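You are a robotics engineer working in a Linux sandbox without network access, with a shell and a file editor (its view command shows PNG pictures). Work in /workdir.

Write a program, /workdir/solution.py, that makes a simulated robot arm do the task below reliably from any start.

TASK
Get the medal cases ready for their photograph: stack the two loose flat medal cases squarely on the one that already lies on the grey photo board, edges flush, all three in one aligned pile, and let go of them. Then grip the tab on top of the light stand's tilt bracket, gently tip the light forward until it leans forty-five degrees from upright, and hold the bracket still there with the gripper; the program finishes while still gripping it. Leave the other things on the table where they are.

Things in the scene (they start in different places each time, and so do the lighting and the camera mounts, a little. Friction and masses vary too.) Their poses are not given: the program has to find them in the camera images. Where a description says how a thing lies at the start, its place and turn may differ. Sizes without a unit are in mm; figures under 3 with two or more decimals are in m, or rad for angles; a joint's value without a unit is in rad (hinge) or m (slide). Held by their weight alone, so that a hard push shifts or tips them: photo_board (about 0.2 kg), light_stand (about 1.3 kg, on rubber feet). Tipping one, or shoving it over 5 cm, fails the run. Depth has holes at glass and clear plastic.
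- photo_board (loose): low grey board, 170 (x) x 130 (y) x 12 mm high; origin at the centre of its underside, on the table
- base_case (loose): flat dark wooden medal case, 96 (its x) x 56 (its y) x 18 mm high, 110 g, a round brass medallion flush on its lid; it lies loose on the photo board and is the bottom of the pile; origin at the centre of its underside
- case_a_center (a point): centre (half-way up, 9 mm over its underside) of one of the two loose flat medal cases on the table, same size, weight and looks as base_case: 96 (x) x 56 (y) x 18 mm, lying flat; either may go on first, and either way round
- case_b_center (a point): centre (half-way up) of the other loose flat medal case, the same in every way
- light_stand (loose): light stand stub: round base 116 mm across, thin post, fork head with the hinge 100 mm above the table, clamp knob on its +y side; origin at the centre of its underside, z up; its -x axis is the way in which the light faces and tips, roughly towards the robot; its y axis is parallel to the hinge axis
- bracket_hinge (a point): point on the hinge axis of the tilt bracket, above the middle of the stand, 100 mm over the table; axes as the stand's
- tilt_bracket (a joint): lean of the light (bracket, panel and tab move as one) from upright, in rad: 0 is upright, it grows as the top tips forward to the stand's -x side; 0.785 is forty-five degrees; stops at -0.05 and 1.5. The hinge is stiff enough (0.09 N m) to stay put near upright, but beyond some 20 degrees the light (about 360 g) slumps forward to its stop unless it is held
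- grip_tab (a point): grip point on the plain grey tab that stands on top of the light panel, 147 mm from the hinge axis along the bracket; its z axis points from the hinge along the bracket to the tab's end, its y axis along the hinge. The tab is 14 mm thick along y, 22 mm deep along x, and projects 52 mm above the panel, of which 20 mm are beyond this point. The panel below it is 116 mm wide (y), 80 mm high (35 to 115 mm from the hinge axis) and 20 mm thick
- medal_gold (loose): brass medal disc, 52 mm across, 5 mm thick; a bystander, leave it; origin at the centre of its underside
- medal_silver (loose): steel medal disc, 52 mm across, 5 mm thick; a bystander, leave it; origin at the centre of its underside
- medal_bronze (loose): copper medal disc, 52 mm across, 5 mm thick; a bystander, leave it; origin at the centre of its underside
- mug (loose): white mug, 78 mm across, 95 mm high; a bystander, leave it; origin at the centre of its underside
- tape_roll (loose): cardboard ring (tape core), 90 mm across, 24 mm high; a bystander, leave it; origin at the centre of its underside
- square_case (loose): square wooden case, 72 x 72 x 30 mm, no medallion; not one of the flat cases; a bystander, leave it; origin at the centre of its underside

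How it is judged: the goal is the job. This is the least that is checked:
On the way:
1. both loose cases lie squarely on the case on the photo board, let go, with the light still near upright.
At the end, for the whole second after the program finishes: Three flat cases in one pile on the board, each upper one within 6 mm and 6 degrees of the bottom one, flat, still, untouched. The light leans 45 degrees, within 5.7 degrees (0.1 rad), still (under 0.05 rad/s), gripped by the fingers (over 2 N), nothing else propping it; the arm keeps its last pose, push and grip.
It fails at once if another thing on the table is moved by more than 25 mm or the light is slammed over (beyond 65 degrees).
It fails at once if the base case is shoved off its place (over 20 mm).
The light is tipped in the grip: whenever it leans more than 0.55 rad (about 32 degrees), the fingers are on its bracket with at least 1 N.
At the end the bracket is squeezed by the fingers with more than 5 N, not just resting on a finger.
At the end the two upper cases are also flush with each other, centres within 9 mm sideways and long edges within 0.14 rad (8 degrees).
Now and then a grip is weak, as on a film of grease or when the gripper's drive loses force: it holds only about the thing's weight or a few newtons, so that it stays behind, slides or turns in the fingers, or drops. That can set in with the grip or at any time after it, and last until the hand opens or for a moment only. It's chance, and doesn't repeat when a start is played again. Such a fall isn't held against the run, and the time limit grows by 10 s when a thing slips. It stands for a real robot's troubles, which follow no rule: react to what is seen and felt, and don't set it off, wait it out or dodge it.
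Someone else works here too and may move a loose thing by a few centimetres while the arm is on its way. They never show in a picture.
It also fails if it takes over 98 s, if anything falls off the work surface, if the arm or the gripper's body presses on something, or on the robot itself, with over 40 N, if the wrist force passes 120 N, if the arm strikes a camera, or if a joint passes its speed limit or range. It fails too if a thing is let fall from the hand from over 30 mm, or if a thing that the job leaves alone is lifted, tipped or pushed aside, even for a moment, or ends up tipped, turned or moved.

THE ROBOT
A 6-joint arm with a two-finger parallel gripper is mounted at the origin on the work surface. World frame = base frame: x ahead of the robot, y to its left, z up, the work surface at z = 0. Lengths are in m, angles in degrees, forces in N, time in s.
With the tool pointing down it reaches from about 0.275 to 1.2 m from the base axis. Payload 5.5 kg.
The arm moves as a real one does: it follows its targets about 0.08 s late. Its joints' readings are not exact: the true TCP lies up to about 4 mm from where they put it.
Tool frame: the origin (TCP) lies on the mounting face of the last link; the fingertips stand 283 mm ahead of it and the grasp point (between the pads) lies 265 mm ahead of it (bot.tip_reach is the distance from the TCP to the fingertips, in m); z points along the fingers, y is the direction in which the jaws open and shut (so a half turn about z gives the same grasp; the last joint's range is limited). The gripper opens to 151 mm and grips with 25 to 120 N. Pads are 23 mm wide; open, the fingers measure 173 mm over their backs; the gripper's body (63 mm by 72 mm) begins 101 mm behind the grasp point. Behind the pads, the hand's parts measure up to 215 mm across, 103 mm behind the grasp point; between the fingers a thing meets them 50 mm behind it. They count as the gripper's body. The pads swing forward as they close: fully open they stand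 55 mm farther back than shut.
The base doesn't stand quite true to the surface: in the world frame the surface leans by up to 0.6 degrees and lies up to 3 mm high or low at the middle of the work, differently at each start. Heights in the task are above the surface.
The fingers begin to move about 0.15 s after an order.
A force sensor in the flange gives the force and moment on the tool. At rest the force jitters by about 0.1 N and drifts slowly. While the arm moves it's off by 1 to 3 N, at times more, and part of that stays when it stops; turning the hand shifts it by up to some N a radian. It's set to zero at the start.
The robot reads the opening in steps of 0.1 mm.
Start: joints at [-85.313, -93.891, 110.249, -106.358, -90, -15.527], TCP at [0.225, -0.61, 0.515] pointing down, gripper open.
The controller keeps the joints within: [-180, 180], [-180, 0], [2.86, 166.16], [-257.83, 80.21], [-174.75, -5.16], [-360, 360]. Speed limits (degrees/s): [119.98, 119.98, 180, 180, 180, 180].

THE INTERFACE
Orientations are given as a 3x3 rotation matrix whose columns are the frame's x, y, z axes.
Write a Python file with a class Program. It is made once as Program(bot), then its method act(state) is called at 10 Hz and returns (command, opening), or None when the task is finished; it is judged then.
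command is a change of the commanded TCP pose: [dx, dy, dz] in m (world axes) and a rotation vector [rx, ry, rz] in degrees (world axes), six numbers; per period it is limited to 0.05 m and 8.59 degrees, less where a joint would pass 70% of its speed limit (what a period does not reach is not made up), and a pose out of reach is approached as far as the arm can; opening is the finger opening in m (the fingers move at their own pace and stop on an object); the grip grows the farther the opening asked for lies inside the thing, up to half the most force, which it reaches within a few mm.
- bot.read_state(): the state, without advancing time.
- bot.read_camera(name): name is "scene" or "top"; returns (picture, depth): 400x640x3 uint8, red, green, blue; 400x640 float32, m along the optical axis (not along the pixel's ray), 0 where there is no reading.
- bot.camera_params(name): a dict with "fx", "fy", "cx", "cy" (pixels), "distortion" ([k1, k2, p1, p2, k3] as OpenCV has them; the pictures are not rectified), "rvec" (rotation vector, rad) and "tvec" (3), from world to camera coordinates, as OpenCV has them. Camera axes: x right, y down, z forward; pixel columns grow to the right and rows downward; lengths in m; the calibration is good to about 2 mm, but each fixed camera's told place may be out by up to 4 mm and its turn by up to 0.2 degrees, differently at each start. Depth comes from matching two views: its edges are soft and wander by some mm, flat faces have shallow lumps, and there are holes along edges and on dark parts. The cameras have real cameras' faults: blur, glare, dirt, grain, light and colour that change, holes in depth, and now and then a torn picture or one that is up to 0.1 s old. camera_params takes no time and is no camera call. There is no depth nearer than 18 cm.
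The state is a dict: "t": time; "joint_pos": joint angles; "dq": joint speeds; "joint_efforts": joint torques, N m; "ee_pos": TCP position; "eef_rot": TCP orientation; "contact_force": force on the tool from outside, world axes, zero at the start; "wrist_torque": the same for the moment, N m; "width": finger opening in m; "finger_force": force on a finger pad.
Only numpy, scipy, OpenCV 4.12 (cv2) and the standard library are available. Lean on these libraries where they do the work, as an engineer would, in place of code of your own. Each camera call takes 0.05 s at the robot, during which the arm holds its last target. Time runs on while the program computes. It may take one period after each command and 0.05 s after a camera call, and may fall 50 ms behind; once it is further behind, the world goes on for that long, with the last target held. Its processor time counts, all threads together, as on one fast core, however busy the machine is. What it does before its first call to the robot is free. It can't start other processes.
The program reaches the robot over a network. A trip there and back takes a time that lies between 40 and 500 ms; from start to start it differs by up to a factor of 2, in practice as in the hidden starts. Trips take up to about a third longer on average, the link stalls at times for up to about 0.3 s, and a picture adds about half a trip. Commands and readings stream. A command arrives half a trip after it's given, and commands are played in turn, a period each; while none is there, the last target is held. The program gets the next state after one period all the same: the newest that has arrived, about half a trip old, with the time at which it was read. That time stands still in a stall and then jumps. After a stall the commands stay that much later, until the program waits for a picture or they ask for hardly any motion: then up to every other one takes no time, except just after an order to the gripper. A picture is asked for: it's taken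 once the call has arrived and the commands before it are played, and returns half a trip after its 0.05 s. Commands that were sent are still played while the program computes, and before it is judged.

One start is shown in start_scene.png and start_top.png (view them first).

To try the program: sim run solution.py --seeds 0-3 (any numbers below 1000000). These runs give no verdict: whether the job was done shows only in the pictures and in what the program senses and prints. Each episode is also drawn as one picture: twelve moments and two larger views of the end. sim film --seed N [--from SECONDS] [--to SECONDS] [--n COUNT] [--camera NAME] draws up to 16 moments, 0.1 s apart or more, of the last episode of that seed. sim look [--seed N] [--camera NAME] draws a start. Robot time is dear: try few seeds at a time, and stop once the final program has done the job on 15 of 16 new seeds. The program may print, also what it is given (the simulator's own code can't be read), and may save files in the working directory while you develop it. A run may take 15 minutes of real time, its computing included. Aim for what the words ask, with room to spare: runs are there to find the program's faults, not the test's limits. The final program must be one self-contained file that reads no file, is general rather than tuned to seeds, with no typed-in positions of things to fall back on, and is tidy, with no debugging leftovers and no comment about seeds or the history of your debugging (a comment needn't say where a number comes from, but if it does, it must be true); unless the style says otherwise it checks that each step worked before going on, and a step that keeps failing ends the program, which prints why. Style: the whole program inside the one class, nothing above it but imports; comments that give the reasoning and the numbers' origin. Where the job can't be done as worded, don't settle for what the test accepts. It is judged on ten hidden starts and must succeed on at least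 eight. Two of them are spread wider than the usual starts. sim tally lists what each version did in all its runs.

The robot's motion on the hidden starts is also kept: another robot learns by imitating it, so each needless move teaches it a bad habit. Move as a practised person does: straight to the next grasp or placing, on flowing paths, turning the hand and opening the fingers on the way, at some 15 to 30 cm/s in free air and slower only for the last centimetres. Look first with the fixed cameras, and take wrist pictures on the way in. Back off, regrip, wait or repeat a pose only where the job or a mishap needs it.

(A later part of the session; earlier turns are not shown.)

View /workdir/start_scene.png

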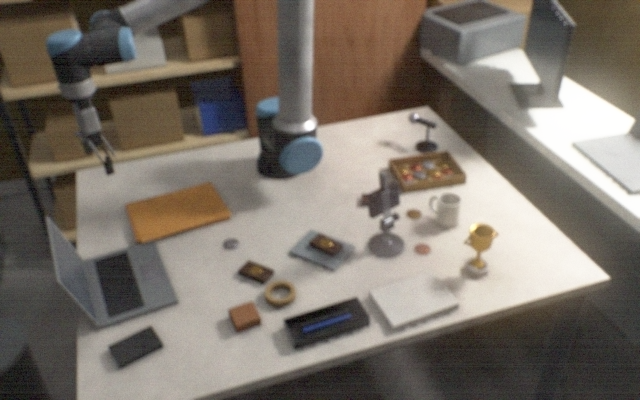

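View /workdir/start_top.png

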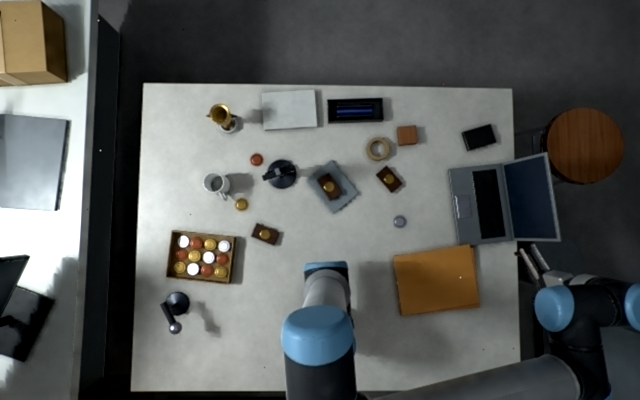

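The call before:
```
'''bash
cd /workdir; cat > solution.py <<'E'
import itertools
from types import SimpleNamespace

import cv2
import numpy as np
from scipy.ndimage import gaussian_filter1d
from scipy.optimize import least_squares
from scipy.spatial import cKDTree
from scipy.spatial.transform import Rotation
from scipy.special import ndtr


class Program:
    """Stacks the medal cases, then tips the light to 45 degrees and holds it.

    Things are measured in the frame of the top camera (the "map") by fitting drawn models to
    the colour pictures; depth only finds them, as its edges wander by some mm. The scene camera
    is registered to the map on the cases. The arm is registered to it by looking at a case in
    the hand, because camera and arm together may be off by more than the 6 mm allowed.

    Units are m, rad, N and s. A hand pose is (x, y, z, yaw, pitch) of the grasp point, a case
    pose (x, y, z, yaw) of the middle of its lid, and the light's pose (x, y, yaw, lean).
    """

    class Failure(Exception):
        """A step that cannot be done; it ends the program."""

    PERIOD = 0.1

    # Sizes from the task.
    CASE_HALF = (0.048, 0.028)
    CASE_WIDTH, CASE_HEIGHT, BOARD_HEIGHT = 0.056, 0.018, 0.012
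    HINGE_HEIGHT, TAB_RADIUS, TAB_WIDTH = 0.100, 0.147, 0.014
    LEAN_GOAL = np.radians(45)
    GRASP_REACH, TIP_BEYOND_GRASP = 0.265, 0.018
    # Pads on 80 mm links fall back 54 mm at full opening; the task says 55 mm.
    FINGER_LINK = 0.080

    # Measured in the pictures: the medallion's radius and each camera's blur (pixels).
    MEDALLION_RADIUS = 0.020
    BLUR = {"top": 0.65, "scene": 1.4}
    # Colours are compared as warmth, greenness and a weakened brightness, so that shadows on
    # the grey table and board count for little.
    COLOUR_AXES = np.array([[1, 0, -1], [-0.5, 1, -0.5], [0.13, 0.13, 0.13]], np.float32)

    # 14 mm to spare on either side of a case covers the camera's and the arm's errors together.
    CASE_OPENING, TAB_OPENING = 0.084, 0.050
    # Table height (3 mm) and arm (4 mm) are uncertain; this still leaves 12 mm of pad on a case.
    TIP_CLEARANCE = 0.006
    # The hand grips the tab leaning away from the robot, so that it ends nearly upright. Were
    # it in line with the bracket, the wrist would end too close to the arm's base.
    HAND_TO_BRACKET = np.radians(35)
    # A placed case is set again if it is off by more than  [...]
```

```text
seed 0: ran (3.6 s, 0.63 s of it while the program computed)
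  peaks (forces smoothed over 0.04 s; joint_speed as a share of its limit): {'wrist_N': 0.08, 'joint_speed': 0.0}
  printed:
    LOG 34385
      0.4 case top  [ 568.8 -401.9   15.7   18. ] None
      0.4 case top  [459.6 -75.5  29.7  18. ] None
      0.4 case top  [448.3 361.4  20.5 162. ] None
      0.4 case top  [ 714.5 -330.4   28.2  126. ] None
      1.0 case top  [ 568.8 -401.9   15.7   18. ] None
      1.0 case top  [459.6 -75.5  29.7  18. ] None
      1.0 case top  [448.3 361.4  20.5 162. ] None
      1.0 case top  [ 714.5 -330.4   28.2  108. ] None
      1.6 case top  [ 568.8 -401.9   15.7   18. ] None
      1.6 case top  [459.6 -75.5  29.7  18. ] None
      1.6 case top  [448.3 361.4  20.5 162. ] None
      1.6 case top  [ 714.5 -330.4   28.2  126. ] None
      2.1 case top  [ 568.8 -401.9   15.7   18. ] None
      2.1 case top  [459.6 -75.5  29.7  18. ] None
      2.1 case top  [448.3 361.4  20.5 162. ] None
      2.1 case top  [ 714.5 -330.4   28.2  126. ] None
    Stopped at 0.0 s: the light and the three cases are not all to be seen
      cpu 0.90 at 0.0
    end 0.0 bias [0. 0.] ff 0.0 F [0. 0. 0.] light [ 0.586  0.154 -0.195  0.08 ]
seed 1: ran (53.26 s, 1.88 s of it while the program computed)
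  peaks (forces smoothed over 0.04 s; joint_speed as a share of its limit): {'wrist_N': 31.05, 'joint_speed': 0.47}
  printed:
    LOG 34166
      0.3 case top  [380.  212.7  18.7  90. ] [-0.2  0.1  0.  -6. ] sh1.00 [0.36 0.02 0.14] [0.09 0.01 0.12] e0.051
      0.3 case top  [ 440.3 -313.6   16.4   36. ] [-0.8 -0.9  0.  -6.2] sh1.00 [0.29 0.02 0.11] [0.07 0.   0.07] e0.037
      0.3 case top  [535.3 -63.5  28.3  54. ] [-0.5 -2.  -0.  -2.4] sh1.00 [0.31 0.02 0.11] [0.1  0.   0.13] e0.043
      0.3 case top  [ 678.7 -378.1   25.9  126. ] None sh1.00 [ 0.13 -0.01 -0.01] [ 0.26 -0.02  0.2 ] e0.095
      0.3 case scene  [548.8 -79.5  28.1  54. ] [-6.6  5.3  0.1 -2.1] sh1.00 [0.16 0.04 0.06] [ 0.12 -0.02  0.14] e0.029
      0.3 case scene  [542.3 -74.1  28.2  51.9] [ 0.1  0.1 -0.   0.9] sh1.00 [0.16 0.04 0.06] [ 0.12 -0.02  0.14] e0.033
      0.3 case scene  [ 453.5 -324.5   16.3   36. ] [-2.2  1.2  0.  -7. ] sh1.00 [0.15 0.03 0.05] [ 0.13 -0.02  0.12] e0.026
      0.3 case scene  [ 451.3 -323.4   16.3   29. ] [ 0.1  0.  -0.  -0. ] sh1.00 [0.15 0.03 0.05] [ 0.13 -0.02  0.12] e0.027
      0.3 light [542.  121.9   1.3   4.6] [538.4 125.5   2.4   3.5] ([('top', 1198, np.float64(0.03308470515206781)), ('scene', 3154, np.float64(0.03655004871789683))], array([ 0.003, -0.   ]))
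      cpu 1.07 at 0.0
      3.6 case top  [ 439.5 -314.5   16.4   29.8] None
      3.6 case scene  [ 439.5 -314.5   16.4   29.8] [-0.3 -0.3  0.  -0.9] sh0.95 [0.14 0.03 0.05] [ 0.12 -0.02  0.12] e0.029
      6.7 case top  [534.8 -65.5  28.3  51.6] [ 0.   0.  -0.   0.6] sh0.90 [0.31 0.02 0.11] [0.1  0.   0.12] e0.037
      6.7 case scene HELD [ 496.  -166.3   82.3 -133.9] [ 2.3  6.  -0.   1.2] sh0.56 [0.02 0.02 0.03] [ 0.13 -0.02  0.12] e0.045
      10.6 case top  [534.8 -65.5  46.3  51.6] [-5.   1.6  0.1  0.4] sh0.89 [0.3  0.02 0.12] [ 0.09 -0.    0.11] e0.049
      10.6 FLUSH [-5.   1.6] 0.4
    10.6 s: the case is not flush; setting it again
      11.9 case top  [529.9 -63.8  46.3  52. ] None
      11.9 case scene  [529.9 -63.8  46.3  52. ] [ 0.3  0.  -0.  -8.1] sh0.88 [0.17 0.03 0.05] [ 0.11 -0.02  0.13] e0.033
      11.9 case scene  [535.9 -65.8  46.3  36. ] [-5.3  2.1  0.1  9.5] sh0.88 [0.17 0.03 0.05] [ 0.11 -0.02  0.13] e0.033
      11.9 case scene  [530.6 -63.7  46.3  45.5] [-0.2  0.   0.  -0.5] sh0.88 [0.17 0.03 0.05] [ 0.11 -0.02  0.13] e0.033
      cpu 0.28 at 11.5
      14.4 case top  [534.8 -65.5  28.3  51.6] None
      14.4 case scene  [534.8 -65.5  28.3  51.6] [ 1.9 -1.4 -0.  -1.5] sh0.90 [0.17 0.03 0.05] [ 0.12 -0.02  0.13] e0.023
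      14.4 case scene HELD [ 533.7  -65.   107.2 -129.2] [-1.5 -0.6  0.   3.1] sh0.60 [0.06 0.02 0.04] [ 0.11 -0.02  0.13] e0.050
      18.0 case top  [534.8 -65.5  46.3  51.6] [-0.7  3.2  0.   3.2] sh0.67 [0.32 0.02 0.12] [0.09 0.   0.11] e0.050
      18.0 FLUSH [-0.7  3.2] 3.2
      18.0 case top  [379.8 212.8  18.7  84. ] [ 0.3  0.1 -0.  -0.1] sh0.94 [0.36 0.02 0.14] [0.08 0.01 0.1 ] e0.049
      22.6 case top  [534.1 -62.2  46.3  54.7] None
      22.6 case scene  [534.1 -62.2  46.3  54.7] [ 0.5 -2.7 -0.   2. ] sh0.90 [0.13 0.03 0.03] [ 0.11 -0.02  0.12] e0.027
      22.6 case scene HELD [ 507.5  -45.7  100.2 -125.3] [ 1.9 -0.2 -0.   2.7] sh0.63 [0.04 0.02 0.03] [ 0.1  -0.02  0.12] e0.051
      26.8 case top  [534.5 -63.8  64.3  53.2] None
      26.8 case scene  [534.5 -63.8  64.3  53.2] [-1.2  1.8  0.   2. ] sh1.00 [0.17 0.03 0.04] [ 0.12 -0.02  0.15] e0.035
      26.8 FLUSH [-1.6  3.4] 3.6
    26.8 s: the case is not flush; setting it again
      29.1 case top  [533.3 -62.   64.3  55.1] None
      29.1 case scene  [533.3 -62.   64.3  55.1] [ 0.3 -1.4 -0.   1.4] sh0.93 [0.17 0.03 0.03] [ 0.11 -0.02  0.14] e0.034
      31.6 case top  [534.1 -62.2  46.3  54.7] None
      31.6 case scene  [534.1 -62.2  46.3  54.7] [ 2.3 -2.9 -0.   6.2] sh0.90 [0.17 0.03 0.04] [ 0.11 -0.02  0.13] e0.027
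      31.6 case scene  [540.1 -68.2  46.2  54. ] [-3.6  2.3  0.   3.4] sh0.95 [0.17 0.03 0.04] [ 0.11 -0.02  0.13] e0.030
      31.6 case scene  [536.5 -65.9  46.3  57.4] [ 0.3 -0.  -0.   1.2] sh0.93 [0.17 0.03 0.04] [ 0.11 -0.02  0.13] e0.030
      31.6 case scene HELD [ 533.9  -62.5  124.6 -125. ] [ 2.4 -0.1 -0.   3.2] sh0.63 [0.05 0.02 0.04] [ 0.11 -0.02  0.12] e0.050
      cpu 0.34 at 31.3
      36.0 case top  [534.5 -63.8  64.3  53.2] None
      36.0 case scene  [534.5 -63.8  64.3  53.2] [-2.6  2.   0.   1.6] sh1.00 [0.18 0.03 0.03] [ 0.12 -0.02  0.15] e0.036
      36.0 FLUSH [-2.9  3.6] 3.2
    36.0 s: the case is not flush; setting it again
      38.2 case top  [531.9 -61.9  64.3  54.8] None
      38.2 case scene  [531.9 -61.9  64.3  54.8] [ 0.5 -1.5 -0.   1.9] sh0.93 [0.17 0.03 0.03] [ 0.12 -0.02  0.14] e0.035
      40.7 case top  [534.1 -62.2  46.3  54.7] None
      40.7 case scene  [534.1 -62.2  46.3  54.7] [ 2.6 -3.2 -0.   7.6] sh0.90 [0.17 0.03 0.04] [ 0.11 -0.02  0.13] e0.028
      40.7 case scene  [544.1 -68.2  46.2  54. ] [-7.5  1.8  0.1  2.9] sh0.97 [0.17 0.03 0.04] [ 0.11 -0.02  0.13] e0.031
      40.7 case scene  [536.6 -66.4  46.3  56.9] [ 0.5  0.3 -0.   1.9] sh0.93 [0.17 0.03 0.04] [ 0.11 -0.02  0.13] e0.030
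      40.7 case scene HELD [ 533.6  -62.5  124.7 -125. ] [ 3.2 -0.7 -0.   1.7] sh0.63 [0.04 0.02 0.04] [ 0.11 -0.02  0.12] e0.050
      cpu 0.33 at 40.4
      45.0 case top  [534.5 -63.8  64.3  53.2] None
      45.0 case scene  [534.5 -63.8  64.3  53.2] [-4.2  2.8  0.1 -3. ] sh1.00 [0.17 0.03 0.03] [ 0.12 -0.02  0.15] e0.037
      45.0 FLUSH [-4.6  4.5] -1.4
    45.0 s: the case is not flush; setting it again
      47.3 case top  [530.3 -61.   64.3  50.2] None
      47.3 case scene  [530.3 -61.   64.3  50.2] [ 3.2 -2.7 -0.   7.3] sh0.86 [0.14 0.02 0.02] [ 0.11 -0.02  0.14] e0.035
      47.3 case scene  [532.3 -63.   64.3  36. ] [-0.6  0.5  0.  17.3] sh0.85 [0.15 0.02 0.03] [ 0.11 -0.02  0.14] e0.035
      47.3 case scene  [531.7 -62.5  64.3  53.3] [ 1.8 -1.1 -0.   4.4] sh0.87 [0.14 0.02 0.02] [ 0.11 -0.02  0.14] e0.035
      cpu 0.40 at 47.0
      49.9 case top  [534.1 -62.2  46.3  54.7] None
      49.9 case scene  [534.1 -62.2  46.3  54.7] [ 3.4 -3.4 -0.   8.5] sh0.91 [0.17 0.03 0.04] [ 0.11 -0.02  0.13] e0.028
      49.9 case scene  [544.1 -68.2  46.2  54. ] [-6.6  1.7  0.1  4.1] sh0.97 [0.17 0.03 0.04] [ 0.11 -0.02  0.13] e0.031
      49.9 case scene  [537.5 -66.5  46.2  58.1] [ 0.4  0.2 -0.   1.5] sh0.94 [0.17 0.03 0.04] [ 0.11 -0.02  0.13] e0.030
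    49.9 s: the pile has been moved
      49.9 case scene HELD [ 533.9  -62.5  125.2 -124.8] [ 2.4 -0.8 -0.  -0.8] sh0.63 [0.04 0.02 0.05] [ 0.11 -0.02  0.12] e0.049
      cpu 0.38 at 49.6
    Stopped at 51.9 s: the cases would not stay in a flush pile
    end 51.8833 bias [-1.557 -4.535] ff 0.0 F [-5.662 -0.865  0.547] light [0.538 0.126 0.041 0.061]
seed 1 drawn, picture: /workdir/pics/film_10_1.png
2 run

real	1m33.338s
user	0m0.051s
sys	0m0.004s
```

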